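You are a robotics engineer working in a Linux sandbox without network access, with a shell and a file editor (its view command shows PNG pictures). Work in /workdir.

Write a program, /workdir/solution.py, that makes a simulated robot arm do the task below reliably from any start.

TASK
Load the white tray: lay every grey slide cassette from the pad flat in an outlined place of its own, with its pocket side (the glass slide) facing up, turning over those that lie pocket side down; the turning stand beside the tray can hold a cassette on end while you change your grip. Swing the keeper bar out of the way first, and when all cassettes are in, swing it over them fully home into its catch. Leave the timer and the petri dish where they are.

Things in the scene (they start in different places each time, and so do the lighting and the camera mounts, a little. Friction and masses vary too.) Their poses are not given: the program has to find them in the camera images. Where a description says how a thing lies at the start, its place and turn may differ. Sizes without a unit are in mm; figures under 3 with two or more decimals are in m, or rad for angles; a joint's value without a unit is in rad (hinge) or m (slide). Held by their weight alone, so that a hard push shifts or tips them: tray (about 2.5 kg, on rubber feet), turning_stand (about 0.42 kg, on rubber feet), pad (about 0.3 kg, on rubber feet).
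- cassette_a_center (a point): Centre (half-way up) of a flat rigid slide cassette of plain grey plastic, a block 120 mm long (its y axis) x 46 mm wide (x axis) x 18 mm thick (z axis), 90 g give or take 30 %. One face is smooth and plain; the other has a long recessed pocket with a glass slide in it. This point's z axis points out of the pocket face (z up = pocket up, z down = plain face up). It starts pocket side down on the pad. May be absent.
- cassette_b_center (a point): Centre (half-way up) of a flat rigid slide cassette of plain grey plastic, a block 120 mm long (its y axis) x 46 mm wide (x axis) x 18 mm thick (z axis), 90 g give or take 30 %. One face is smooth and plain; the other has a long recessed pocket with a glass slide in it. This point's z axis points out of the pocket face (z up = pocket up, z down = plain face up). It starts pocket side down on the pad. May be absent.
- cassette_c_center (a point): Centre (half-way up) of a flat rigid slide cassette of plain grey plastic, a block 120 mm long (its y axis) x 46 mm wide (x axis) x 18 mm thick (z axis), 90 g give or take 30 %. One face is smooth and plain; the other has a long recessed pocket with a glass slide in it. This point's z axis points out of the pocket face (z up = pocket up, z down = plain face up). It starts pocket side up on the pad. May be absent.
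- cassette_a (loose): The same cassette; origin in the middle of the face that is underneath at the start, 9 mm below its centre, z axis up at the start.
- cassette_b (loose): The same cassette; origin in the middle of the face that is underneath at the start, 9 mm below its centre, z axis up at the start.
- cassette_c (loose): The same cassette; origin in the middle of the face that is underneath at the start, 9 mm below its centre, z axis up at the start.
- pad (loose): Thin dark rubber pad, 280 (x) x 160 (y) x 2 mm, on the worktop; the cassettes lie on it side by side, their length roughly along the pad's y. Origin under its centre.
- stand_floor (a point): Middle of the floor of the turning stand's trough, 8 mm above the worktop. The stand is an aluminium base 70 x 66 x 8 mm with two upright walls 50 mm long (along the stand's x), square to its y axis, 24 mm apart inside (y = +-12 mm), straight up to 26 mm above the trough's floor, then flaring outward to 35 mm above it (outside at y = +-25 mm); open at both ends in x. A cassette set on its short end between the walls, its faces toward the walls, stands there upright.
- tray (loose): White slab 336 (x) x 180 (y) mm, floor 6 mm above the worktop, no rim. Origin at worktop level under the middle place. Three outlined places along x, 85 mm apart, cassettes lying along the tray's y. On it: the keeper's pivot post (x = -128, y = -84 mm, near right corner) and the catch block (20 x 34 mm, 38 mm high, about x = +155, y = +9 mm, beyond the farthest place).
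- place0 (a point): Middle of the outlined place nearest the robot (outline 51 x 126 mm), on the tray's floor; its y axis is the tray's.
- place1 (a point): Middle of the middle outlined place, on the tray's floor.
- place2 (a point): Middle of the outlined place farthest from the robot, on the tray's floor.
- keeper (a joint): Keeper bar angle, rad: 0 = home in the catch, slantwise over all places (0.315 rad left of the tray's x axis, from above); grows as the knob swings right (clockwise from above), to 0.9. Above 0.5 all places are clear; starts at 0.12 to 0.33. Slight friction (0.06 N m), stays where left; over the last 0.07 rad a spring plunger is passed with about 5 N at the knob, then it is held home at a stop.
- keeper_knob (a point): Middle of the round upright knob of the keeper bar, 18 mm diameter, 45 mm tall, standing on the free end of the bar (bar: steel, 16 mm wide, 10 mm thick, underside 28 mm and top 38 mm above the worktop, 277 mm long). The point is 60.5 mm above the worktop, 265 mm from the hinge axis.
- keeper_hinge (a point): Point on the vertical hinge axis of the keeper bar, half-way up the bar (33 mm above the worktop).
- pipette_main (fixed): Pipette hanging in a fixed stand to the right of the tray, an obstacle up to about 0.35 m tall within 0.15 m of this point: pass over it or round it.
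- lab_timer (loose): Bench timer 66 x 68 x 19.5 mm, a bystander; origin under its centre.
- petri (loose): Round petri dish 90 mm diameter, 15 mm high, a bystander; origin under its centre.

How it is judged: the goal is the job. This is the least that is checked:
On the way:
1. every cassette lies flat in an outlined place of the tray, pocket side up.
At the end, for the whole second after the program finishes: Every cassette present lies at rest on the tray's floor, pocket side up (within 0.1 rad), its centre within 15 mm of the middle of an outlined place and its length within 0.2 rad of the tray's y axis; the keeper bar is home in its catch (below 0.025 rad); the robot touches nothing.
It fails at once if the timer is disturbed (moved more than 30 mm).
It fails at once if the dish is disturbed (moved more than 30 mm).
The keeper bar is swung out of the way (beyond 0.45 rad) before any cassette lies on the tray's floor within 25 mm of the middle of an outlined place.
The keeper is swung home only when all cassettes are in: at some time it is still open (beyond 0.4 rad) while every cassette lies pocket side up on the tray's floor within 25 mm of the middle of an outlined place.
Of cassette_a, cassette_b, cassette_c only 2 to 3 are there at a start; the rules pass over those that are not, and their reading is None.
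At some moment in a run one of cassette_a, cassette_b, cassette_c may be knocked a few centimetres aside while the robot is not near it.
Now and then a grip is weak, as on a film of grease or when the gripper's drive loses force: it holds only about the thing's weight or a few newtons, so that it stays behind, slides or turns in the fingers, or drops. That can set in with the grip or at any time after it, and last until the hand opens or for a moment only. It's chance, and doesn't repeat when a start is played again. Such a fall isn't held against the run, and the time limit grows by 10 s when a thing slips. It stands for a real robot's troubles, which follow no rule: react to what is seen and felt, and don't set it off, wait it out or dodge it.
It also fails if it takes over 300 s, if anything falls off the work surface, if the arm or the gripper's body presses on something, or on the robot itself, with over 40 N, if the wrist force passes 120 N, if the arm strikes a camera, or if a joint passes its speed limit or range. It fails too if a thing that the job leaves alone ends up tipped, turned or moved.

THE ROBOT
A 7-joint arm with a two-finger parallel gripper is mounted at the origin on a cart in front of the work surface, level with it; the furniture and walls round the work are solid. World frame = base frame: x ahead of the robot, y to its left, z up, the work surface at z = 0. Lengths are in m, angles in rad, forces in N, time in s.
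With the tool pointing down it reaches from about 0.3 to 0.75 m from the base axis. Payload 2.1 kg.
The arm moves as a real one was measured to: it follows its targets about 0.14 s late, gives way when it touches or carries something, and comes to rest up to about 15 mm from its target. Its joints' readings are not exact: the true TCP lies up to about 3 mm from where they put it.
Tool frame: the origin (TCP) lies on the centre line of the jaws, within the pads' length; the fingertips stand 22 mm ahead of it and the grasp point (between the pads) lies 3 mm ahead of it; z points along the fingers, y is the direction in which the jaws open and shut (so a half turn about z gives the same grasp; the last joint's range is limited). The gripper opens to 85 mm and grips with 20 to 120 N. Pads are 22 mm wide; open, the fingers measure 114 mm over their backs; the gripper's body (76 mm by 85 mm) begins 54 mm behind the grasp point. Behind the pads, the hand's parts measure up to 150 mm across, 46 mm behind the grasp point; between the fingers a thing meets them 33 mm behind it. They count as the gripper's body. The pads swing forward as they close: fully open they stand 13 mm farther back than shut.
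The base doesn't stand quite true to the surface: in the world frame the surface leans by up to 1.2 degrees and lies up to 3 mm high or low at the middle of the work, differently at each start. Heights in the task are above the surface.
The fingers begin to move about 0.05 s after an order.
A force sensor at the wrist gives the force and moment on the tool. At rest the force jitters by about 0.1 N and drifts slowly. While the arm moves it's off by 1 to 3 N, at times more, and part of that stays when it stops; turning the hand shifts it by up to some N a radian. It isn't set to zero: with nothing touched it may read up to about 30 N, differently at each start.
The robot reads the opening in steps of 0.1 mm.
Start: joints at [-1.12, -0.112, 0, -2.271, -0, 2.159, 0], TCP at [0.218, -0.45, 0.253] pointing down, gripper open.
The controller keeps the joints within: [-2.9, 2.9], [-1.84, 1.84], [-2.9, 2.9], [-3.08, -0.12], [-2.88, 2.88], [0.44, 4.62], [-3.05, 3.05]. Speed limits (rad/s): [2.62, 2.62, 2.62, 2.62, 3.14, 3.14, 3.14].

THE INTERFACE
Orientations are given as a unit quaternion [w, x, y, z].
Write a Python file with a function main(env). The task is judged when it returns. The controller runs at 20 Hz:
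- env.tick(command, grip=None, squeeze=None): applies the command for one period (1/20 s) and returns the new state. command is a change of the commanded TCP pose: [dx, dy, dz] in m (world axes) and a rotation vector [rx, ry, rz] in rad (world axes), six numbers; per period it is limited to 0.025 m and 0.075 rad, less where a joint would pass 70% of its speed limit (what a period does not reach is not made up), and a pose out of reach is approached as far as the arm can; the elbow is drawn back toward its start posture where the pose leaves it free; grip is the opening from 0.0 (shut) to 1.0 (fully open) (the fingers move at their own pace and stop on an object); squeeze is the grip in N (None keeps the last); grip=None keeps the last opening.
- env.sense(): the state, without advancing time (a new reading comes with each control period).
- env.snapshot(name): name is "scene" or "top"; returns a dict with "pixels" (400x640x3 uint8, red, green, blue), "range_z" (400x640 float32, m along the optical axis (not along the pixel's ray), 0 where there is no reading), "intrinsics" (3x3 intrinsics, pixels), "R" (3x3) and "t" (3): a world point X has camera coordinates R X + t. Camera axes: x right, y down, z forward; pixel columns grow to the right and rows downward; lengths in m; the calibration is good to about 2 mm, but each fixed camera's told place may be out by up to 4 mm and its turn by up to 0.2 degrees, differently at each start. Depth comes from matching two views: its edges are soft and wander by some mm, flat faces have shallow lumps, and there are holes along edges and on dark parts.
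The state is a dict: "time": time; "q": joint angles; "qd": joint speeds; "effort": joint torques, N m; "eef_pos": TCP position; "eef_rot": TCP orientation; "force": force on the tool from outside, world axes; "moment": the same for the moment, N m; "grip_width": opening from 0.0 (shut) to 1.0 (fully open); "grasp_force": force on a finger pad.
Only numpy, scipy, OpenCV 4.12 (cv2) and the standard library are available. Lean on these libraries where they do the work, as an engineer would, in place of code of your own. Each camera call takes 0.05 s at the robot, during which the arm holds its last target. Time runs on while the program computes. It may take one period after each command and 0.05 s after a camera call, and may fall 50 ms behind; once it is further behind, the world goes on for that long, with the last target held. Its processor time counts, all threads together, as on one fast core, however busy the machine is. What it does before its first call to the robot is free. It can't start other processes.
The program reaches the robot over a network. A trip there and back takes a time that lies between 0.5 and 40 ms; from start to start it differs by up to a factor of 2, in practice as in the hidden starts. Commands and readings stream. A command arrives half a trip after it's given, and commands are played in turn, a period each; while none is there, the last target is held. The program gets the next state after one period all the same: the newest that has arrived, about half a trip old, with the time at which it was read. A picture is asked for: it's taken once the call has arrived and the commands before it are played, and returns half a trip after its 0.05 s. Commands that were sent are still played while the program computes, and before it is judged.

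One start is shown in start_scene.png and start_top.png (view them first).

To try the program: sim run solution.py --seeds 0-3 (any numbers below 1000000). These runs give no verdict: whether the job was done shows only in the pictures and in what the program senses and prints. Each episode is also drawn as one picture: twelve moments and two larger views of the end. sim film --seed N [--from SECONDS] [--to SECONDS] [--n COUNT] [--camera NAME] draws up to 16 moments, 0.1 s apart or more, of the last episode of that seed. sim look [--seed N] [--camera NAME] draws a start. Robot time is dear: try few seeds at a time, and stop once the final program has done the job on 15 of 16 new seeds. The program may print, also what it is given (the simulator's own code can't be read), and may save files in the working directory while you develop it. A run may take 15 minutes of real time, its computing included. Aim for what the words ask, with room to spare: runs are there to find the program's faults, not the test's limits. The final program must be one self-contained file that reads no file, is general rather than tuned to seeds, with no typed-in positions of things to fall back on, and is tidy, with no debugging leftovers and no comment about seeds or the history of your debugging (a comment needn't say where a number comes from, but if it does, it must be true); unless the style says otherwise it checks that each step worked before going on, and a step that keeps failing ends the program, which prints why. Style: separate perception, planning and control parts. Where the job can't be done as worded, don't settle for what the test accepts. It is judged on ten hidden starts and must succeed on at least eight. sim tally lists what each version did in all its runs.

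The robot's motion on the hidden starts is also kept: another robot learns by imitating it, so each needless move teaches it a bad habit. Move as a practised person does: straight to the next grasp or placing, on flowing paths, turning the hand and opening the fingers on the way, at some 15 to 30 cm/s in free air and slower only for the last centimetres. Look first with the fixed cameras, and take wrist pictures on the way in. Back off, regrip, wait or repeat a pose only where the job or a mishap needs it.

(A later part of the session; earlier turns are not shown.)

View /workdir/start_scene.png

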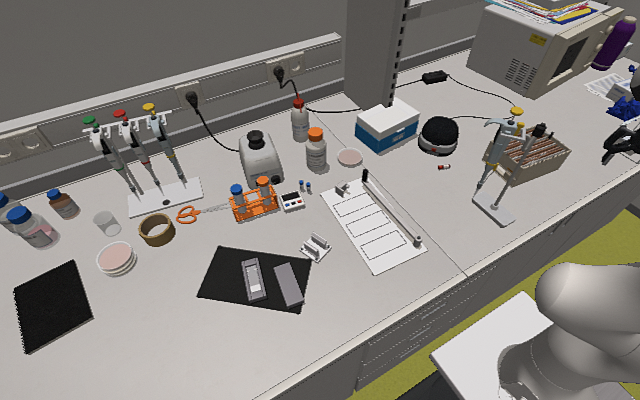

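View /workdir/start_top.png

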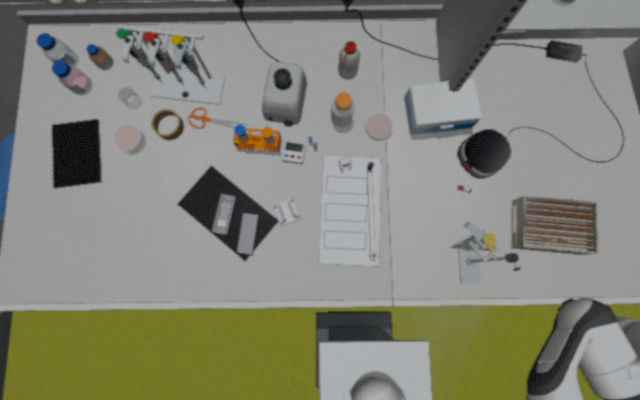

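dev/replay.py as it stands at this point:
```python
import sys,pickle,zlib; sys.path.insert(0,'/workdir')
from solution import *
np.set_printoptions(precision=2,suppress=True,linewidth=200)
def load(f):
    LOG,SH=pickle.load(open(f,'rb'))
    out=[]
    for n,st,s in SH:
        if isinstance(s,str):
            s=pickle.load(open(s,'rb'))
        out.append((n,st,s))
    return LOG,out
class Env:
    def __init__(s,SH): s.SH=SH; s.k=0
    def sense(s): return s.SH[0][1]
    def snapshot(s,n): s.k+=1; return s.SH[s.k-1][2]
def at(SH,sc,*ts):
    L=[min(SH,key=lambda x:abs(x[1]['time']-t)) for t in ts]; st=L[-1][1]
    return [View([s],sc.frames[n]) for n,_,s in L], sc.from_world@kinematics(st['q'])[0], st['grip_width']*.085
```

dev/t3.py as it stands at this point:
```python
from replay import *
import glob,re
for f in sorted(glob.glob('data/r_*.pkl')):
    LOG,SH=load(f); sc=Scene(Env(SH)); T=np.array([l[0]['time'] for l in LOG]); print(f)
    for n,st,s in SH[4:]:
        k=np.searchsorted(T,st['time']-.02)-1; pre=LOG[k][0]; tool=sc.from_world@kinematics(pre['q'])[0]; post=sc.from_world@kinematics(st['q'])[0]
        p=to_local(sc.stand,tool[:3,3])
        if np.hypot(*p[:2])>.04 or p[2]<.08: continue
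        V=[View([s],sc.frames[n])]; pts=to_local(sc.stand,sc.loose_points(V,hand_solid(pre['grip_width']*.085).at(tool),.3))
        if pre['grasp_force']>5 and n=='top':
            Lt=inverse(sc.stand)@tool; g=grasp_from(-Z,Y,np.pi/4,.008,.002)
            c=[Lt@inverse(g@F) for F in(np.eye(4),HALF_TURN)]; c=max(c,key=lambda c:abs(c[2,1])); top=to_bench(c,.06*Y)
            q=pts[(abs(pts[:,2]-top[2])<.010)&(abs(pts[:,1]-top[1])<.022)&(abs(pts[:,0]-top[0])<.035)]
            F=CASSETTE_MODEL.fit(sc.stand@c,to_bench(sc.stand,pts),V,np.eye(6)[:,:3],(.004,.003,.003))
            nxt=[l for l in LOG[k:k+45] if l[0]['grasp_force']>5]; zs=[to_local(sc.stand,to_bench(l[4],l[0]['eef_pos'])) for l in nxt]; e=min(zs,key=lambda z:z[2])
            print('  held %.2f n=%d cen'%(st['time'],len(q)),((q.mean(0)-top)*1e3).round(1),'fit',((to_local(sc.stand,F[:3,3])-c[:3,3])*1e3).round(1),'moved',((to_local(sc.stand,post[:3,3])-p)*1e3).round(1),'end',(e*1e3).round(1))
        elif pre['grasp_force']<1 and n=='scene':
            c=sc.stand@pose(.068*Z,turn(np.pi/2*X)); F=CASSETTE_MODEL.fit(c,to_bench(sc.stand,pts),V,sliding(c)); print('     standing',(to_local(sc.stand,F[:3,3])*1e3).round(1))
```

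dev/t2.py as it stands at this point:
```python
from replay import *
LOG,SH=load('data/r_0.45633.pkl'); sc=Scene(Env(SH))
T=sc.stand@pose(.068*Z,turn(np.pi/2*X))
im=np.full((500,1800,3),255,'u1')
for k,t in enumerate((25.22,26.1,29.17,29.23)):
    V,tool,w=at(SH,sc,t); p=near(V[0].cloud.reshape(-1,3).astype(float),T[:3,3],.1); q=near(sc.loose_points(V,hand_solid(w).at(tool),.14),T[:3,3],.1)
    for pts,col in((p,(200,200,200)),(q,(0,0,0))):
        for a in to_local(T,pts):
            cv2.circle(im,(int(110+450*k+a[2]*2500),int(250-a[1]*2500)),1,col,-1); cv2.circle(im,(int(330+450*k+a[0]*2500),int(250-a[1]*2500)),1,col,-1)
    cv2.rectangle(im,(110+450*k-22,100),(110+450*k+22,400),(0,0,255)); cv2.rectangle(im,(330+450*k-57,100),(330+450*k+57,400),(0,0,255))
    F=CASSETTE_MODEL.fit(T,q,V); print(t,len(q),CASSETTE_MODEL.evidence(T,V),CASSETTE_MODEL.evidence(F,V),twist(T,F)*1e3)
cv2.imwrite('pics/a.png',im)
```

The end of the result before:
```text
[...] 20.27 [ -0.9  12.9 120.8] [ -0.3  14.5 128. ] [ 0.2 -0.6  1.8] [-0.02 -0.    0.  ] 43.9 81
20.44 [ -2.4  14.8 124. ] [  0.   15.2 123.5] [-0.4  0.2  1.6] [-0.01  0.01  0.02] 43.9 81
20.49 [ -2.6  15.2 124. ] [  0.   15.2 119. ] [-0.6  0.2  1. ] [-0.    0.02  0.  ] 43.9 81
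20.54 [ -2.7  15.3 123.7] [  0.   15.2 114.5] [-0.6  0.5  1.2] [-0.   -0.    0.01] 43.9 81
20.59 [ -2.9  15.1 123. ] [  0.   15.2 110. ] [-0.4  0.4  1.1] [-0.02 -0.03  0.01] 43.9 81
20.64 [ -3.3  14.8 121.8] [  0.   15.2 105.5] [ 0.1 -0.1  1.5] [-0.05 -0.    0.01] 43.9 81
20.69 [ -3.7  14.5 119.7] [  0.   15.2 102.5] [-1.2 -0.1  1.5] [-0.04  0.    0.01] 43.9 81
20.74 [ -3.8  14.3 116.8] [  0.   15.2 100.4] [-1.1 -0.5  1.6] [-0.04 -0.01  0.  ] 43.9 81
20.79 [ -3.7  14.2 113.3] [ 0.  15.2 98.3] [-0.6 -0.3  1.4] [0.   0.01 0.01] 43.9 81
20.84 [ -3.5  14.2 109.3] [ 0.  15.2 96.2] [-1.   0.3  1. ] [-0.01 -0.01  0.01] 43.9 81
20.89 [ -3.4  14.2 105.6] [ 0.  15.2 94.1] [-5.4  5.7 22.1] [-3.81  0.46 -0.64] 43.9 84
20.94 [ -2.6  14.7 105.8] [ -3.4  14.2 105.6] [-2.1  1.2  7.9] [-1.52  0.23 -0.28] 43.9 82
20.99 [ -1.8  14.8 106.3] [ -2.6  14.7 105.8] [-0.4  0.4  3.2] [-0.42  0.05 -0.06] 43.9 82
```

```bash
cd /workdir; cat > dev/t4.py <<'E'
from replay import *
import glob,re
x, y = np.meshgrid([-0.019, -0.005, 0.0, 0.005, 0.019], span(-0.044, 0.044, 0.004)); tiles=[]; R={1:[],-1:[]}
for f in sorted(glob.glob('data/r_*.pkl')):
    LOG,SH=load(f); sc=Scene(Env(SH)); pl=Planner(sc,np.zeros(7))
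    for k,(n,st,s) in enumerate(SH):
        V=View([s],sc.frames[n]); pts=V.points(.012,.035)
        cand=[(c.pose,int(c.pose[2,2])) for c in sc.cassettes if k<5]+[(T,1) for T in pl.places() if 'z-1' not in '' ]
        for T,truth in cand:
            if sum(CASSETTE_MODEL.evidence(T,[V]))<70: continue
            T=CASSETTE_MODEL.fit(T,pts,[V],sliding(T))
            if not is_cassette(T,[V]): continue
            side=np.sign(T[2,2]); P=to_bench(T,np.dstack([x,y,np.full(x.shape,side*.009)])); b=V.beyond(P)
            seen=(np.sum(np.abs(b)<.012,1)>=4)&~np.any(b<-.012,1)
            if seen.mean()<.85: continue
            B=V.brightness(P)[seen]; ratio=B[:,1:4].min(1)/np.maximum(B[:,0],B[:,4]); c=np.sort(ratio)[-3:].mean()
            loc=to_local(T,near(pts,T[:3,3],.07)); h=loc[:,2]*side; mid=(abs(loc[:,0])<.008)&(abs(loc[:,1])<.03)
            rim=(abs(loc[:,0])<.02)&(abs(loc[:,1])<.056)&((abs(loc[:,0])>.016)|(abs(loc[:,1])>.046))
            d=(np.median(h[rim])-np.median(h[mid]))*1e3; R[truth].append((c,d,9-np.median(h[mid])*1e3,n=='top'))
            if truth==1 and c<1.3:
                print(f,n,round(st['time'],2),round(c,2),round(d,1)); g=Grid(np.array([[-.04,.04],[-.08,.08]]),.0005); im=V.brightness(to_bench(T,g.centres(.009))).astype('u1'); cv2.putText(im,'%s %.1f %.2f'%(f[9:14],st['time'],c),(0,12),0,.45,0); tiles.append(im)
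for k in R:
    a=np.array(R[k])
    for top in(0,1): print(k,top,(a[:,3]==top).sum(),np.percentile(a[a[:,3]==top,:3],[0,5,50,95,100],axis=0).T)
while len(tiles)%5: tiles.append(0*tiles[0])
cv2.imwrite('pics/a.png',np.vstack([np.hstack(tiles[i:i+5]) for i in range(0,min(len(tiles),40),5)]))
E
python3 dev/t4.py
```

View /workdir/pics/a.png

```text
data/r_0.45293.pkl scene 30.07 0.7 2.4
data/r_0.45293.pkl scene 31.02 0.93 1.9
data/r_0.45526.pkl scene 34.46 1.17 3.0
Traceback (most recent call last):
  File "/workdir/dev/t4.py", line 19, in <module>
    d=(np.median(h[rim])-np.median(h[mid]))*1e3; R[truth].append((c,d,9-np.median(h[mid])*1e3,n=='top'))
                                                 ~^^^^^^^
KeyError: 0
```

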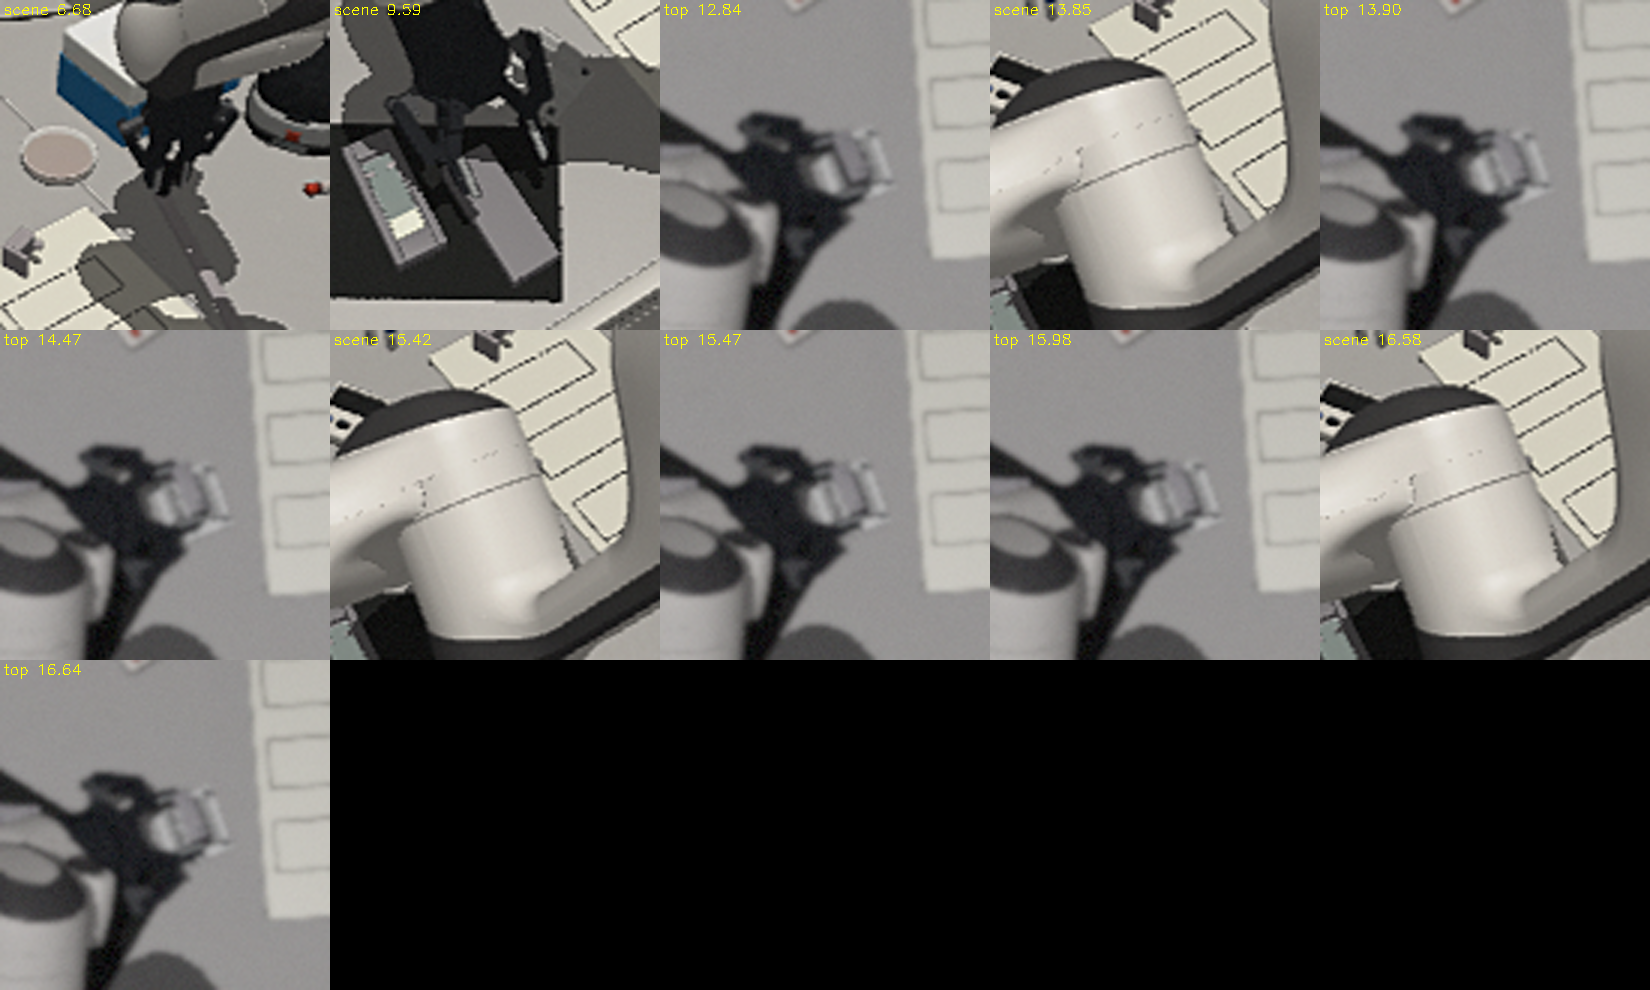

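```bash
cd /workdir; sed -i 's/int(c.pose\[2,2\])/int(round(c.pose[2,2]))/' dev/t4.py; python3 dev/t4.py
```

View /workdir/pics/a.png

```text
data/r_0.45293.pkl scene 30.07 0.7 2.4
data/r_0.45293.pkl scene 31.02 0.93 1.9
data/r_0.45526.pkl scene 34.46 1.17 3.0
data/r_0.45645.pkl top 0.16 1.27 2.5
data/r_0.45645.pkl top 0.22 1.28 3.0
data/r_0.45645.pkl top 16.99 1.27 1.7
data/r_0.45645.pkl top 38.82 1.2 1.7
data/r_0.45838.pkl scene 25.93 1.17 2.4
data/r_0.45838.pkl scene 50.71 0.96 -0.9
data/r_0.45838.pkl top 53.98 0.9 -0.7
data/r_0.45838.pkl top 61.3 0.87 0.5
data/r_0.46358.pkl top 56.39 1.29 3.4
data/r_0.48056.pkl top 0.22 1.23 1.3
data/r_0.48056.pkl scene 54.62 1.21 2.7
data/r_0.48056.pkl top 62.35 1.28 2.7
data/r_0.48400.pkl top 27.02 1.26 2.7
data/r_0.48763.pkl top 21.86 1.28 3.6
data/r_0.48763.pkl top 22.36 1.28 2.5
data/r_0.48763.pkl top 28.87 1.22 2.5
1 0 147 [[ 0.7   1.42  1.77  2.41  2.88]
 [-0.86  1.98  3.41  4.81  5.92]
 [-0.06  2.87  4.26  5.42  6.07]]
1 1 102 [[ 0.87  1.26  1.41  1.86  2.07]
 [-0.71  0.88  2.47  4.08  4.54]
 [-0.42  2.5   4.01  5.71  5.99]]
-1 0 57 [[ 0.97  0.97  0.99  1.    1.01]
 [-2.23 -1.71 -0.46  0.59  0.69]
 [-2.16 -1.73 -0.27  0.66  0.9 ]]
-1 1 38 [[ 1.01  1.03  1.07  1.09  1.1 ]
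 [-3.36 -2.62 -0.93  0.43  0.97]
 [-2.92 -1.61 -0.34  1.66  2.07]]
```

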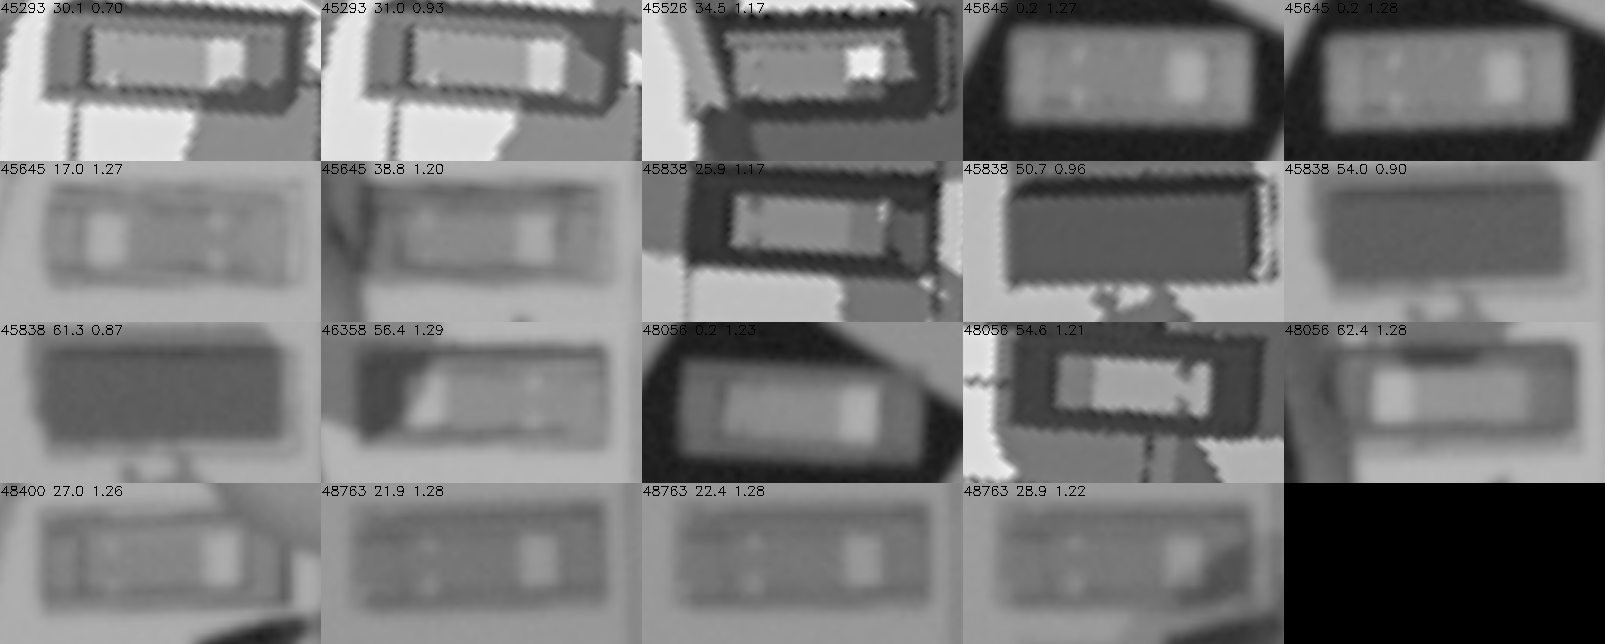

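```bash
cd /workdir; cat > dev/t5.py <<'E'
from replay import *
import glob,re
for f in sorted(glob.glob('data/r_*.pkl')):
    LOG,SH=load(f); sc=Scene(Env(SH)); o=[]
    for k in(0,2):
        V=View([SH[k][2],SH[k+1][2]],sc.frames[SH[k][0]]); F=STAND_MODEL.fit(sc.stand,V.points(.005),[V],sliding(sc.stand)); 
        p=to_local(sc.stand,V.points(.034,.05)); p=p[(abs(p[:,0])<.03)&(abs(p[:,1])<.035)]
        o.append((round(to_local(sc.stand,F[:3,3])[1]*1e3,1),round((p[p[:,1]>0,1].mean()+p[p[:,1]<0,1].mean())*500,1),round(yaw_of(inverse(sc.stand)@F),2)))
    T=np.array([l[0]['time'] for l in LOG]); r=[]
    for n,st,s in SH[4:]:
        k=np.searchsorted(T,st['time']-.02)-1; pre=LOG[k][0]; tool=sc.from_world@kinematics(pre['q'])[0]; p=to_local(sc.stand,tool[:3,3])
        if np.hypot(*p[:2])>.04 or p[2]<.12 or pre['grasp_force']<5 or n!='top': continue
        V=[View([s],sc.frames[n])]; g=grasp_from(-Z,Y,np.pi/4,.008,.002); c=max([tool@inverse(g@F) for F in(np.eye(4),HALF_TURN)],key=lambda c:abs(c[2,1])); sc.cassettes=[]
        off=sc.upper_end_offset(V,tool,c)*(c[:3,2]@sc.stand[:3,1])
        zs=np.array([to_local(sc.stand,to_bench(l[4],l[0]['eef_pos'])) for l in LOG[k:k+30] if l[0]['grasp_force']>5]); i=np.argmax(zs[:,2]<.1085)
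        r.append('off %.1f entry %.1f %s'%(off*1e3,zs[i,1]*1e3-14.5,'ok' if zs[i:i+9,2].min()<.1 else 'JAM'))
    print(f[7:14],np.array(o).ravel(),r[:4])
E
python3 dev/t5.py
```

```text
0.44656 [ 0.5   2.1  -0.   -0.6  -0.7  -0.02] ['off 3.5 entry -0.3 ok', 'off 0.5 entry -1.4 ok']
0.45293 [ 0.6   1.8  -0.01 -0.9  -1.4   0.  ] ['off -0.5 entry -0.8 ok']
0.45526 [ 0.3   1.8   0.02 -0.6  -0.5  -0.03] ['off -4.1 entry 3.0 ok']
0.45533 [ 0.7  2.1 -0.  -1.1 -1.7 -0. ] ['off 0.5 entry 0.2 ok', 'off 2.2 entry -0.3 ok']
0.45633 [ 0.3   1.3   0.02 -0.6  -1.4   0.01] ['off -1.4 entry 0.1 ok']
0.45645 [ 0.7   1.6  -0.02 -0.9  -1.8   0.  ] []
0.45838 [-0.2   1.   -0.03 -0.5   1.2  -0.05] ['off 4.4 entry -3.6 JAM', 'off 2.5 entry -2.9 ok', 'off 3.4 entry -3.9 ok', 'off 3.5 entry -4.0 JAM']
0.46092 [ 0.2   1.1   0.02 -0.2  -0.4   0.06] ['off -1.7 entry -1.0 JAM', 'off -0.7 entry -0.3 JAM', 'off -1.7 entry 2.2 JAM']
0.46358 [ 1.1  2.   0.  -0.6 -1.  -0. ] ['off 0.6 entry -1.7 ok']
0.46827 [ 0.5   1.   -0.01 -1.5  -1.8  -0.03] ['off 3.0 entry -0.1 ok']
0.48056 [-1.7  -0.3   0.06 -1.8  -2.2  -0.01] ['off 1.4 entry -1.4 ok', 'off 0.2 entry -0.1 ok']
0.48400 [ 0.3   1.7  -0.   -0.6   0.2   0.01] ['off 2.7 entry 1.0 ok']
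0.48763 [ 0.6   2.1   0.   -0.6  -0.9  -0.03] ['off -5.1 entry 0.2 JAM']
```

```bash
cd /workdir && wc -l src/* && cat src/1_geometry.py src/2_perception.py
```

```bash
cd /workdir && cat src/4_control.py
```

```bash
cd /workdir && cat src/5_job.py
```

```bash
cd /workdir && cat src/3_planning.py
```

```text
  211 src/1_geometry.py
  649 src/2_perception.py
  393 src/3_planning.py
  179 src/4_control.py
  287 src/5_job.py
 1719 total
"""Load the slide cassettes into the tray, pocket side up, and close the keeper over them.

The program has five parts: geometry, perception, planning, control and the job itself.
Poses are 4x4 matrices in the bench frame, which is the world frame tilted and shifted so
that the worktop is z = 0. Lengths are in m, angles in rad, forces in N.
"""
import itertools
from collections import deque
from dataclasses import dataclass

import cv2
import numpy as np
from scipy import ndimage, optimize
from scipy.spatial import cKDTree
from scipy.spatial.transform import Rotation

cv2.setNumThreads(1)


class GiveUp(Exception):
    """The job cannot go on; the message says why."""


class Mishap(Exception):
    """A step did not work; the job looks again and carries on from what it sees."""


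# ======================================================================================
# Geometry: poses, and the shapes of the things and of the robot
# ======================================================================================

X, Y, Z = np.eye(3)


def pose(position=(0, 0, 0), rotation=np.eye(3)):
    T = np.eye(4)
    T[:3, :3], T[:3, 3] = rotation, position
    return T


def turn(rotvec):
    return cv2.Rodrigues(np.asarray(rotvec, float))[0]


def rotvec_of(rotation):
    return Rotation.from_matrix(rotation).as_rotvec()


def planar(x, y, yaw, z=0.0):
    return pose((x, y, z), turn(yaw * Z))


def yaw_of(T):
    return np.arctan2(T[1, 0], T[0, 0])


def inverse(T):
    return pose(-T[:3, :3].T @ T[:3, 3], T[:3, :3].T)


def shifted(T, offset):
    return pose(T[:3, 3] + offset, T[:3, :3])


def to_bench(T, points):
    return points @ T[:3, :3].T + T[:3, 3]


def to_local(T, points):
    return (points - T[:3, 3]) @ T[:3, :3]


def distance(A, B):
    return np.linalg.norm(A[:3, 3] - B[:3, 3])


def angle_between(A, B):
    return np.arccos(np.clip((np.sum(A[:3, :3] * B[:3, :3]) - 1) / 2, -1, 1))


def unit(v):
    return v / np.linalg.norm(v)


def span(low, high, step):
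    return np.linspace(low, high, max(2, int(round((high - low) / step)) + 1))


class Solid:
    """A union of boxes, each given as (pose of its centre, half sizes)."""

    def __init__(self, boxes):
        self.boxes = [(T, np.asarray(half, float)) for T, half in boxes]

    def __add__(self, other):
        return Solid(self.boxes + other.boxes)

    def at(self, T):
        return Solid([(T @ B, half) for B, half in self.boxes])

    def distance(self, points):
        """Signed distance from each point to the solid."""
        nearest = np.full(points.shape[:-1], np.inf)
        for T, half in self.boxes:
            x, y, z = np.moveaxis(np.abs(to_local(T, points)) - half, -1, 0)
            outside = np.sqrt(np.maximum(x, 0) ** 2 + np.maximum(y, 0) ** 2 + np.maximum(z, 0) ** 2)
            nearest = np.minimum(nearest, outside + np.minimum(np.maximum(np.maximum(x, y), z), 0))
        return nearest

    def corners(self):
        signs = np.array(list(itertools.product((-1, 1), repeat=3)))
        return np.vstack([to_bench(T, signs * half) for T, half in self.boxes])

    def surface(self, step, inset=0.0):
        """Points on the outer faces, kept `inset` away from the edges, and their normals."""
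        points, normals = [], []
        for T, half in self.boxes:
            for axis, sign in itertools.product(range(3), (-1, 1)):
                ranges = [span(-max(h - inset, 0), max(h - inset, 0), step) for h in half]
                ranges[axis] = [sign * half[axis]]
                face = np.stack(np.meshgrid(*ranges), -1).reshape(-1, 3)
                points.append(to_bench(T, face))
                normals.append(np.tile(sign * T[:3, axis], (len(face), 1)))
        points, normals = np.vstack(points), np.vstack(normals)
        outer = self.distance(points + 0.001 * normals) > 0.0005
        return points[outer], normals[outer]


def block(x, y, z):
    """A box from its three (low, high) ranges, in mm."""
    ranges = np.array([x, y, z]) / 1000
    return Solid([(pose(ranges.mean(1)), np.abs(ranges[:, 1] - ranges[:, 0]) / 2)])


HALF = np.array([0.023, 0.060, 0.009])      # cassette half sizes; its z points out of the pocket
WIDTH = 2 * HALF[0]
CASSETTE = Solid([(pose(), HALF)])

STAND_FLOOR = 0.008
STAND = block((-35, 35), (-33, 33), (0, 8))
for side in (-1, 1):
    STAND += block((-25, 25), (12 * side, 18.5 * side), (8, 35))
    STAND += Solid([(pose((0, 0.0185 * side, 0.0375), turn(side * np.pi / 4 * X)),
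                     (0.025, 0.0065, 0.002))])

PAD_SIZE, PAD_TOP = np.array([0.280, 0.160]), 0.002
TRAY_HALF, TRAY_FLOOR = np.array([0.168, 0.090]), 0.006
SLAB_MIDDLE = np.array([0.009, -0.014, 0.0])    # the slab is not centred on the middle place
PLACES_X = (-0.085, 0.0, 0.085)
OUTLINE_HALF = np.array([0.0255, 0.063])
HINGE = np.array([-0.128, -0.084, 0.0])
TRAY_FITTINGS = (block((-140, -116), (-96, -72), (6, 46))         # pivot post
                 + block((138, 167), (-12, 28), (6, 39))          # catch
                 + block((129, 138), (12, 28), (6, 39)))          # its stop
KEEPER_HOME_YAW, KNOB_RADIUS = 0.315, 0.265
KEEPER = block((0, 277), (-8, 8), (28, 38)) + block((256, 274), (-9, 9), (38, 83))

MAX_OPENING = 0.085
PAD_HALF_WIDTH = 0.011


def fingertip_reach(opening):
    """How far the fingertips stand ahead of the TCP; the pads swing forward as they close."""
    return 0.022 - 0.013 * (opening / MAX_OPENING) ** 2.6


def hand_solid(opening):
    """Fingers, linkage, body and wrist in the tool frame."""
    gap, tip = 500 * opening, 1000 * fingertip_reach(opening)
    knuckle = 63 + 12 * opening / MAX_OPENING
    hand = (block((-20, 20), (-knuckle, knuckle), (-92, -30))
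            + block((-38, 38), (-43, 43), (-145, -51))
            + block((-52, 52), (-52, 52), (-175, -145))
            + block((-85, 85), (-85, 85), (-340, -175)))
    for side in (-1, 1):
        hand += block((-11, 11), (side * gap, side * (gap + 9)), (tip - 22, tip))
        hand += block((-14, 14), (side * gap, side * (gap + 15)), (-30, tip - 22))
    return hand


JOINT_LIMITS = np.array([[-2.9, 2.9], [-1.84, 1.84], [-2.9, 2.9], [-3.08, -0.12],
                         [-2.88, 2.88], [0.44, 4.62], [-3.05, 3.05]])
LINKS = np.array([pose((a, 0, 0), turn(quarters * np.pi / 2 * X)) @ pose((0, 0, d))
                  for a, quarters, d in ((0, 0, 0.333), (0, -1, 0), (0, 1, 0.316), (0.0825, 1, 0),
                                         (-0.0825, -1, 0.384), (0, 1, 0), (0.088, 1, 0.2584))])


def kinematics(q):
    """The TCP's pose in the world frame, and its Jacobian."""
    spins = np.tile(np.eye(4), (7, 1, 1))
    spins[:, 0, 0] = spins[:, 1, 1] = np.cos(q)
    spins[:, 1, 0], spins[:, 0, 1] = np.sin(q), -np.sin(q)
    frames = np.array(list(itertools.accumulate(LINKS @ spins, np.matmul)))
    axes, origins = frames[:, :3, 2], frames[:, :3, 3]
    return frames[-1], np.vstack([np.cross(axes, origins[-1] - origins).T, axes.T])


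def joint_step(J, motion):
    """The least joint motion that gives a motion of the tool."""
    return J.T @ np.linalg.solve(J @ J.T + 1e-4 * np.eye(6), motion)


def twist(A, B):
    """The shift and the turn that take pose A to pose B."""
    return np.r_[B[:3, 3] - A[:3, 3], rotvec_of(B[:3, :3] @ A[:3, :3].T)]


def twisted(T, motion):
    return pose(T[:3, 3] + motion[:3], turn(motion[3:]) @ T[:3, :3])


# ======================================================================================
# Perception
# ======================================================================================

CAMERAS = ("scene", "top")
CAMERA_WEIGHTS = np.array([0.6, 0.4])       # the nearer camera's errors are the smaller
REACH = 0.86                                # things are sought this far from the base
FIELD = np.array([[0.15, 0.90], [-0.55, 0.80]])


class View:
    """One picture with its depth readings as points; `frame` takes world to bench."""

    def __init__(self, shots, frame=np.eye(4)):
        shot = shots[0]
        depths = np.array([s["range_z"] for s in shots], np.float32)
        self.depth = depths.sum(0) / np.maximum((depths > 0).sum(0, dtype=np.float32), 1)
        self.grey = np.mean([cv2.cvtColor(s["pixels"], cv2.COLOR_RGB2GRAY) for s in shots],
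                            0, np.float32)
        self.K = np.asarray(shot["intrinsics"], float)
        self.camera = frame @ inverse(pose(shot["t"], shot["R"]))
        rows, cols = np.indices(self.depth.shape, np.float32)
        rays = cv2.merge([cols * self.depth, rows * self.depth, self.depth])
        self.cloud = cv2.transform(rays, np.c_[self.camera[:3, :3] @ np.linalg.inv(self.K),
                                               self.camera[:3, 3]])
        read = (self.depth > 0).astype(np.uint8)
        # Edges in depth are soft and wander: keep the nearest reading round each pixel as well.
        self.nearest = cv2.erode(np.where(read, self.depth, np.float32(np.inf)), None)
        smeared = cv2.dilate(self.depth, None) - self.nearest > 0.026
        in_field = cv2.inRange(self.cloud, (*FIELD[:, 0], -0.04), (*FIELD[:, 1], 1.0))
        self.valid = (read & in_field).astype(bool) & ~smeared

    def points(self, low=-np.inf, high=np.inf):
        z = self.cloud[..., 2]
        return self.cloud[self.valid & (z > low) & (z < high)].astype(float)

    def project(self, points):
        p = to_local(self.camera, points) @ self.K.T
        return p[..., 0] / p[..., 2], p[..., 1] / p[..., 2], p[..., 2]

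    def brightness(self, points):
        u, v, _ = self.project(points)
        return ndimage.map_coordinates(self.grey, [v, u], order=1, mode="nearest")

    def beyond(self, points, surely=False):
        """How far past each point the camera sees: negative if it is hidden, NaN if unread."""
        u, v, z = self.project(points)
        depth = ndimage.map_coordinates(self.nearest if surely else self.depth, [v, u], order=0)
        return np.where((depth > 0) & np.isfinite(depth), depth - z, np.nan)

    def facing(self, points, normals):
        sight = self.camera[:3, 3] - points
        return np.sum(sight * normals, 1) > 0.3 * np.linalg.norm(sight, axis=1)


class Grid:
    """A raster over a rectangle; rows run along x and columns along y."""

    def __init__(self, limits, cell):
        self.origin, self.cell = limits[:, 0], cell
        self.shape = tuple(np.ceil((limits[:, 1] - limits[:, 0]) / cell).astype(int) + 1)

    def index(self, points):
        ij = np.rint((points[:, :2] - self.origin) / self.cell).astype(int)
        return tuple(np.clip(ij, 0, np.array(self.shape) - 1).T)

    def centres(self, z=0.0):
        xy = np.moveaxis(np.indices(self.shape), 0, -1) * self.cell + self.origin
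        return np.dstack([xy, np.full(self.shape, z)])

    def highest(self, points):
        heights = np.zeros(self.shape)
        np.maximum.at(heights, self.index(points), points[:, 2])
        return heights.astype(np.float32)

    def match(self, image, pattern, radius, yaws):
        """The planar pose at which pattern(|x|, |y|) correlates best with the image."""
        n = int(radius / self.cell)
        i, j = (np.indices((2 * n + 1, 2 * n + 1)) - n) * self.cell
        padded = cv2.copyMakeBorder(image.astype(np.float32), n, n, n, n, cv2.BORDER_CONSTANT)
        best_score, best = -np.inf, None
        for yaw in yaws:
            c, s = np.cos(yaw), np.sin(yaw)
            template = pattern(np.abs(c * i + s * j), np.abs(c * j - s * i)).astype(np.float32)
            _, score, _, (col, row) = cv2.minMaxLoc(cv2.matchTemplate(padded, template, cv2.TM_CCORR))
            if score > best_score:
                best_score, best = score, planar(*(self.origin + np.array([row, col]) * self.cell), yaw)
        return best


def rectangle(half, border):
    """A matching pattern: +1 inside a rectangle and -1 in a border round it."""
    def pattern(x, y):
        outside = np.maximum(x - half[0], y - half[1])
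        return np.clip(-outside / 0.002, -1, 1) * (outside < border)
    return pattern


def thinned(points, cell):
    """One point from each occupied cube."""
    keys = np.floor(points / cell).astype(np.int64) @ np.array([1 << 40, 1 << 20, 1])
    return points[np.unique(keys, return_index=True)[1]]


def near(points, centre, radius):
    offset = points - centre
    return points[np.einsum("ij,ij->i", offset, offset) < radius ** 2]


# ---- the worktop and the cameras ----

WORK_MIDDLE = np.array([0.5, 0.2, 0.0])     # the point about which the worktop's lean is reckoned


def worktop_plane(view):
    """Slopes along x and y, and height at the middle of the work."""
    points = view.points(-0.03, 0.03)[::5]
    points = points[np.linalg.norm(points[:, :2], axis=1) < REACH]
    A = np.c_[points[:, :2] - WORK_MIDDLE[:2], np.ones(len(points))]
    inliers = np.ones(len(points), bool)
    for tolerance in (0.01, 0.006, 0.004, 0.003, 0.002, 0.002, 0.002):
        plane = np.linalg.lstsq(A[inliers], points[inliers, 2], rcond=None)[0]
        inliers = np.abs(A @ plane - points[:, 2]) < tolerance
    return plane


def levelling(plane):
    """The transform that takes a plane to z = 0."""
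    tilt = turn((-plane[1], plane[0], 0))
    return pose(WORK_MIDDLE, tilt) @ pose(-WORK_MIDDLE - plane[2] * Z)


def planar_alignment(points, targets):
    """The shift and turn about z that best takes the points to the targets."""
    a, b = points - points.mean(0), targets - targets.mean(0)
    yaw = np.arctan2(np.sum(a[:, 0] * b[:, 1] - a[:, 1] * b[:, 0]), np.sum(a * b))
    return planar(*targets.mean(0), yaw) @ planar(*-points.mean(0), 0)


# ---- fitting known shapes to depth ----

class Model:
    """A solid with the surface samples needed to compare it with pictures."""

    def __init__(self, solid, inset):
        self.solid = solid
        self.samples, self.normals = solid.surface(0.005, inset)
        self.radius = np.linalg.norm(solid.corners(), axis=1).max()

    def compare(self, T, views):
        """The samples that the cameras confirm, and those that they see through."""
        points, normals = to_bench(T, self.samples), self.normals @ T[:3, :3].T
        confirmed, missing = [], []
        for view in views:
            facing = view.facing(points, normals)
            confirmed.append(self.samples[facing][np.abs(view.beyond(points[facing])) < 0.009])
            missing.append(self.samples[facing][view.beyond(points[facing], surely=True) > 0.008])
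        return np.vstack(confirmed), np.vstack(missing)

    def evidence(self, T, views):
        return tuple(len(samples) for samples in self.compare(T, views))

    def fit(self, T, points, views, freedom=np.eye(6), scales=(0.004, 0.003) + (0.002,) * 5):
        """Refine a pose so that the points lie on the surface and no face is seen through.

        The columns of `freedom` are the allowed motions: (shift, turn) in the solid's frame.
        """
        points = near(points, T[:3, 3], self.radius + 0.03)
< truncated lines 386-571 >
...s) + 0.002) < 0.006)
                         for F in (level, free))
    return level if on_level > 0.88 * on_free else free


def is_cassette(T, views, least=60):
    confirmed, missing = CASSETTE_MODEL.evidence(T, views)
    return confirmed >= least and missing < 0.07 * confirmed


def is_gone(T, views):
    confirmed, missing = CASSETTE_MODEL.evidence(T, views)
    return missing > max(15, 0.3 * confirmed)


def in_full_view(T, views):
    """Whether some camera sees most of the cassette, so that its pose can be trusted."""
    points, normals = to_bench(T, CASSETTE_MODEL.samples), CASSETTE_MODEL.normals @ T[:3, :3].T
    for view in views:
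        beyond = view.beyond(points[view.facing(points, normals)])
        if len(beyond) > 100 and np.mean(beyond < -0.012) < (0.4 if abs(T[2, 1]) > 0.8 else 0.2):
            return True
    return False


def clusters(points):
    """Groups of points that hang together seen from above, largest first."""
    grid = Grid(FIELD, 0.005)
    occupied = np.zeros(grid.shape, bool)
    occupied[grid.index(points)] = True
    labels = ndimage.label(occupied, np.ones((3, 3)))[0][grid.index(points)]
    sizes = np.bincount(labels, minlength=1)
    return [points[labels == k] for k in np.argsort(-sizes) if sizes[k] >= 50]


def find_cassettes(points, views, floor, most):
    """Poses of up to `most` cassettes among the points, however they lie."""
    found, groups = [], clusters(points)[:5]
    while groups and len(found) < most:
        group = groups.pop(0)
        guesses = [T for T in cassette_guesses(group) if CASSETTE.at(T).corners()[:, 2].min() > -0.02]
        fits = [settled(T, group, views, floor) for T in guesses]
        explained = [CASSETTE.at(T).distance(group) < 0.006 for T in fits]
        good = [k for k, T in enumerate(fits) if explained[k].sum() >= 50
                and is_cassette(T, views, 25 if T[2, 3] > 0.055 else 60)
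                and CASSETTE.at(T).corners()[:, 2].min() > -0.008]
        if good:
            best = max(good, key=lambda k: explained[k].sum())
            found.append(fits[best])
            groups = clusters(group[~explained[best]]) + groups
    return found


def pocket_side(T, views):
    """+1 if the pocket is on the pose's +z face, -1 if on the other, 0 if it cannot be seen.

    The slide and its label are brighter than the rim beside them; the plain face is even.
    """
    x, y = np.meshgrid([-0.018, -0.005, 0.0, 0.005, 0.018], span(-0.044, 0.044, 0.004))
    verdicts = []
    for view in views:
        side = np.sign(to_local(T, view.camera[:3, 3])[2])
        points = to_bench(T, np.dstack([x, y, np.full(x.shape, side * HALF[2])]))
        seen = np.sum(np.abs(view.beyond(points)) < 0.012, axis=1) >= 4
        seen &= ~np.any(view.beyond(points) < -0.012, axis=1)
        if seen.mean() < 0.4 or not view.facing(T[None, :3, 3], side * T[None, :3, 2])[0]:
            continue
        brightness = view.brightness(points)[seen]
        ratio = brightness[:, 1:4].min(1) / np.maximum(brightness[:, 0], brightness[:, 4])
        contrast = np.sort(ratio)[-3:].mean()
        if contrast > 1.25:
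            verdicts.append(side)
        elif contrast < 1.15 and seen.mean() > 0.85:
            verdicts.append(-side)
    return np.sign(sum(verdicts))


# ---- the scene: everything the robot believes about the bench ----

OVERTURN = pose(rotation=turn(np.pi * Y))
CASSETTE_SKIN = CASSETTE.surface(0.004)[0]
STAND_SKIN = STAND.surface(0.005)[0]
KEEPER_SKIN = KEEPER.surface(0.006)[0]
FITTINGS_SKIN = TRAY_FITTINGS.surface(0.006)[0]


@dataclass(eq=False)
class Cassette:
    pose: np.ndarray
    side_known: bool = False        # whether the pose's z is known to point out of the pocket
    seen: bool = True               # whether a camera has confirmed it since it was set down
    sure: bool = True               # False while its pose rests on a partial view
    failed_grasps: int = 0

    @property
    def upright(self):
        return abs(self.pose[2, 1]) > 0.8

    @property
    def flat(self):
        return not self.upright and abs(self.pose[2, 2]) > abs(self.pose[2, 0])

    def read_side(self, views):
        side = pocket_side(self.pose, views)
        if side:
            self.pose, self.side_known = self.pose if side > 0 else self.pose @ OVERTURN, True


def apart_from(points, cassettes, margin):
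    for cassette in cassettes:
        points = points[CASSETTE.at(cassette.pose).distance(points) > margin]
    return points


class Scene:
    def __init__(self, env):
        """Survey the bench with both cameras, while the arm is out of their way."""
        self.env = env
        shots = [[env.snapshot(name) for _ in range(2)] for name in CAMERAS]
        planes = np.array([worktop_plane(View(s)) for s in shots])
        # The cameras misjudge the worktop's height by about as much as it varies.
        self.from_world = levelling(CAMERA_WEIGHTS @ planes * (1, 1, 0.6))
        frames = [levelling(plane) for plane in planes]
        views = [View(s, frame) for s, frame in zip(shots, frames)]
        clouds = [view.points(0.005) for view in views]

        self.tray = find_tray(views)
        self.stand = find_stand(np.vstack(clouds), self.tray)
        self.pad = find_pad(views[0])
        points = np.vstack(clouds)
        points = points[(points[:, 2] > 0.011) & over_pad(self.pad, points, 0.04)]
        points = points[STAND.at(self.stand).distance(points) > 0.012]
        rough = find_cassettes(points, views, self.floor, 3)
        if not rough:
            raise GiveUp("no cassette was found on the pad")

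        # Each camera places every thing by itself; both are then aligned with the average.
        sightings = np.array([[refine_tray(self.tray, view),
                               STAND_MODEL.fit(self.stand, cloud, [view], sliding(self.stand))]
                              + [CASSETTE_MODEL.fit(T, cloud[cloud[:, 2] > 0.011], [view], sliding(T))
                                 for T in rough] for view, cloud in zip(views, clouds)])
        average = [twisted(a, CAMERA_WEIGHTS[1] * twist(a, b)) for a, b in zip(*sightings)]
        self.frames = {name: planar_alignment(own[:, :2, 3], np.array(average)[:, :2, 3]) @ frame
                       for name, own, frame in zip(CAMERAS, sightings, frames)}
        views = [View(s, self.frames[name]) for s, name in zip(shots, CAMERAS)]
        self.viewpoints = {name: view.camera[:3, 3] for name, view in zip(CAMERAS, views)}

        self.tray, self.stand = average[:2]
        confirmed, missing = STAND_MODEL.evidence(self.stand, views)
        if confirmed < 150 or missing > 0.4 * confirmed:
            raise GiveUp("the turning stand was not found")
        self.keeper = measure_keeper(self.tray, views)
        if self.keeper is None:
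            raise GiveUp("the keeper bar was not found")
        self.cassettes = [Cassette(T) for T in average[2:]]
        for cassette in self.cassettes:
            cassette.read_side(views)
        self.count = len(self.cassettes)

        points = np.vstack([view.points(0.010, 0.40) for view in views])
        points = thinned(points[points[:, 2] > self.floor(points) + 0.009], 0.007)
        known = sum((CASSETTE.at(c.pose) for c in self.cassettes), self.fixtures())
        hand = hand_solid(MAX_OPENING).at(self.from_world @ kinematics(env.sense()["q"])[0])
        points = points[(known.distance(points) > 0.018) & (hand.distance(points) > 0.03)]
        self.clutter = points[cKDTree(points).query(points, 4)[0][:, -1] < 0.015]
        self.grid = Grid(FIELD, 0.005)
        self.clutter_height = cv2.dilate(self.grid.highest(self.clutter), np.ones((5, 5)))
        worktop = np.zeros(self.grid.shape, np.uint8)
        worktop[self.grid.index(np.vstack([view.points(-0.01, 0.09) for view in views]))] = 1
        self.worktop = cv2.erode(cv2.dilate(worktop, np.ones((5, 5))), np.ones((19, 19)))
        # Tall things are thin and half hidden, and are passed at speed: give them a wide berth.
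        tall = self.clutter[self.clutter[:, 2] > 0.16]
        berth = [tall + 0.035 * (Z + side) for side in (X, -X, Y, -Y)]
        self.clutter = np.vstack([self.clutter, thinned(np.vstack(berth), 0.015)])

    def fixtures(self):
        return (STAND.at(self.stand) + TRAY_FITTINGS.at(self.tray)
                + KEEPER.at(keeper_pose(self.tray, self.keeper)))

    def floor(self, points):
        """The height of the tray, pad, stand's base or worktop under each point."""
        on_stand = np.all(np.abs(to_local(self.stand, points)[..., :2]) < 0.033, -1)
        return np.select([on_stand, over_tray(self.tray, points), over_pad(self.pad, points)],
                         [STAND_FLOOR, TRAY_FLOOR, PAD_TOP], 0.0)

    def is_open_bench(self, point):
        """Whether the worktop reaches well round a point, which is in easy reach."""
        return self.worktop[self.grid.index(point[None])][0] and 0.35 < np.hypot(*point[:2]) < 0.75

    def obstacles(self, without=None):
        """Points on everything that stands on the bench, bar one cassette."""
        return np.vstack([self.clutter, to_bench(self.stand, STAND_SKIN),
                          to_bench(self.tray, FITTINGS_SKIN),
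                          to_bench(keeper_pose(self.tray, self.keeper), KEEPER_SKIN)]
                         + [to_bench(c.pose, CASSETTE_SKIN) for c in self.cassettes if c is not without])

    def clearest_camera(self, tool):
        """The camera whose line of sight to the fingers passes farthest from the wrist."""
        return max(CAMERAS, key=lambda name: unit(self.viewpoints[name] - tool[:3, 3]) @ tool[:3, 2])

    def photograph(self, cameras=CAMERAS):
        shots = [self.env.snapshot(name) for name in cameras]
        return [View([shot], self.frames[name]) for shot, name in zip(shots, cameras)]

    def loose_points(self, views, hand, ceiling):
        """The points that belong to none of the known things but the cassettes."""
        points = np.vstack([view.points(0.011, ceiling) for view in views])
        points = points[points[:, 2] > self.clutter_height[self.grid.index(points)] + 0.008]
        points = points[points[:, 2] > self.floor(points) + 0.008]
        points = points[hand.distance(points) > 0.007]
        return points[self.fixtures().distance(points) > 0.006]

    def update(self, views, hand, held=0):
        """Follow the stand, the keeper and the cassettes; `hand` includes the `held` one."""
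        count = self.count - held
        self.follow_stand(views, hand)
        angle = measure_keeper(self.tray, views, hand)
        if angle is not None and (angle < 0.1 or abs(angle - self.keeper) > 0.06):
            self.keeper = angle
        points = self.loose_points(views, hand, 0.14)
        kept = []
        for cassette in self.cassettes:
            others = [c for c in self.cassettes if c is not cassette and c.sure]
            if cassette.sure and self.follow(cassette, apart_from(points, others, 0.002), views):
                kept.append(cassette)
        glimpsed = [c for c in self.cassettes if not c.sure and not is_gone(c.pose, views)]
        unseen = [c for c in kept if not c.seen]
        vacancies = count - len(kept) + len(unseen)
        if vacancies:
            for T in find_cassettes(apart_from(points, kept, 0.005), views, self.floor, vacancies):
                if len(kept) == count:
                    kept.remove(unseen.pop())
                kept.append(Cassette(T, sure=in_full_view(T, views)))
                kept[-1].read_side(views)
        self.cassettes = (kept + glimpsed)[:count]

    def follow_stand(self, views, hand):
        centre = self.stand[:3, 3]
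        if hand.distance(centre) < 0.08 or any(distance(c.pose, self.stand) < 0.08 for c in self.cassettes):
            return
        points = np.vstack([near(view.points(0.005, 0.05), centre, 0.08) for view in views])
        T = STAND_MODEL.fit(self.stand, points, views, sliding(self.stand))
        confirmed, missing = STAND_MODEL.evidence(T, views)
        moved = distance(T, self.stand) > 0.004 or angle_between(T, self.stand) > 0.1
        if moved and confirmed > 200 and missing < 0.25 * confirmed:
            self.stand = T

    def follow(self, cassette, points, views):
        """Refresh one cassette's pose; False if it is no longer there."""
        old = cassette.pose
        if sum(CASSETTE_MODEL.evidence(old, views)) < 70:
            return not is_gone(old, views)
        T = CASSETTE_MODEL.fit(old, points, views, sliding(old))
        whole = cassette.flat and in_full_view(T, views)
        shift, turned = distance(T, old), angle_between(T, old)
        if not is_cassette(T, views, 45) or shift > 0.015 or turned > 0.25:
            return False
        # A small difference is the camera's error rather than a move.
        if shift > (0.005 if whole else 0.009) or turned > (0.08 if whole else 0.15):
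            cassette.pose = T
        if not (cassette.side_known and cassette.seen):
            cassette.read_side(views)
        cassette.seen = True
        return True

    def points_in_hand(self, views, tool):
        points = self.loose_points(views, hand_solid(WIDTH).at(tool), tool[2, 3] + 0.12)
        return apart_from(near(points, tool[:3, 3], 0.13), self.cassettes, 0.008)

    def upper_end_offset(self, views, tool, expected):
        """How far, square to its faces, the top of a cassette held on end is seen to be from
        where the arm's joints put it. This also takes in the cameras' own error."""
        x, y, z = to_local(expected, self.points_in_hand(views, tool)).T
        top = (np.abs(y * np.sign(expected[2, 1]) - HALF[1]) < 0.01) & (np.abs(x) < 0.035) & (np.abs(z) < 0.022)
        return z[top].mean() if top.sum() >= 15 else 0.0

    def held_pose(self, views, tool, expected):
        """Where the held cassette is: `expected` unless the pictures show otherwise, and None
        if they show that it is not there but not where it is."""
        points = self.points_in_hand(views, tool)
        T = CASSETTE_MODEL.fit(expected, points, views, np.eye(6)[:, :3], (0.004, 0.003, 0.003))
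        confirmed, missing = CASSETTE_MODEL.evidence(T, views)
        shift = np.abs(to_local(expected, T[:3, 3]))
        if shift[1] < 0.013 and shift[2] < 0.009 and missing < max(12, 0.12 * confirmed):
            return expected
        slipping = np.eye(6)[:, :4]     # any shift, and a turn about the jaws' axis
        fits = [CASSETTE_MODEL.fit(expected @ pose(rotation=turn(angle * X)), points, views,
                                   slipping, (0.008, 0.006, 0.005, 0.004, 0.003, 0.002, 0.002))
                for angle in (0, -0.4, 0.4, -0.8, 0.8, -1.2, 1.2)]
        fits = [T for T in fits if is_cassette(T, views)]
        if not fits:
            return None
        T = max(fits, key=lambda T: CASSETTE_MODEL.evidence(T, views)[0])
        return shifted(T, -to_local(tool, T[:3, 3])[1] * tool[:3, 1])
```

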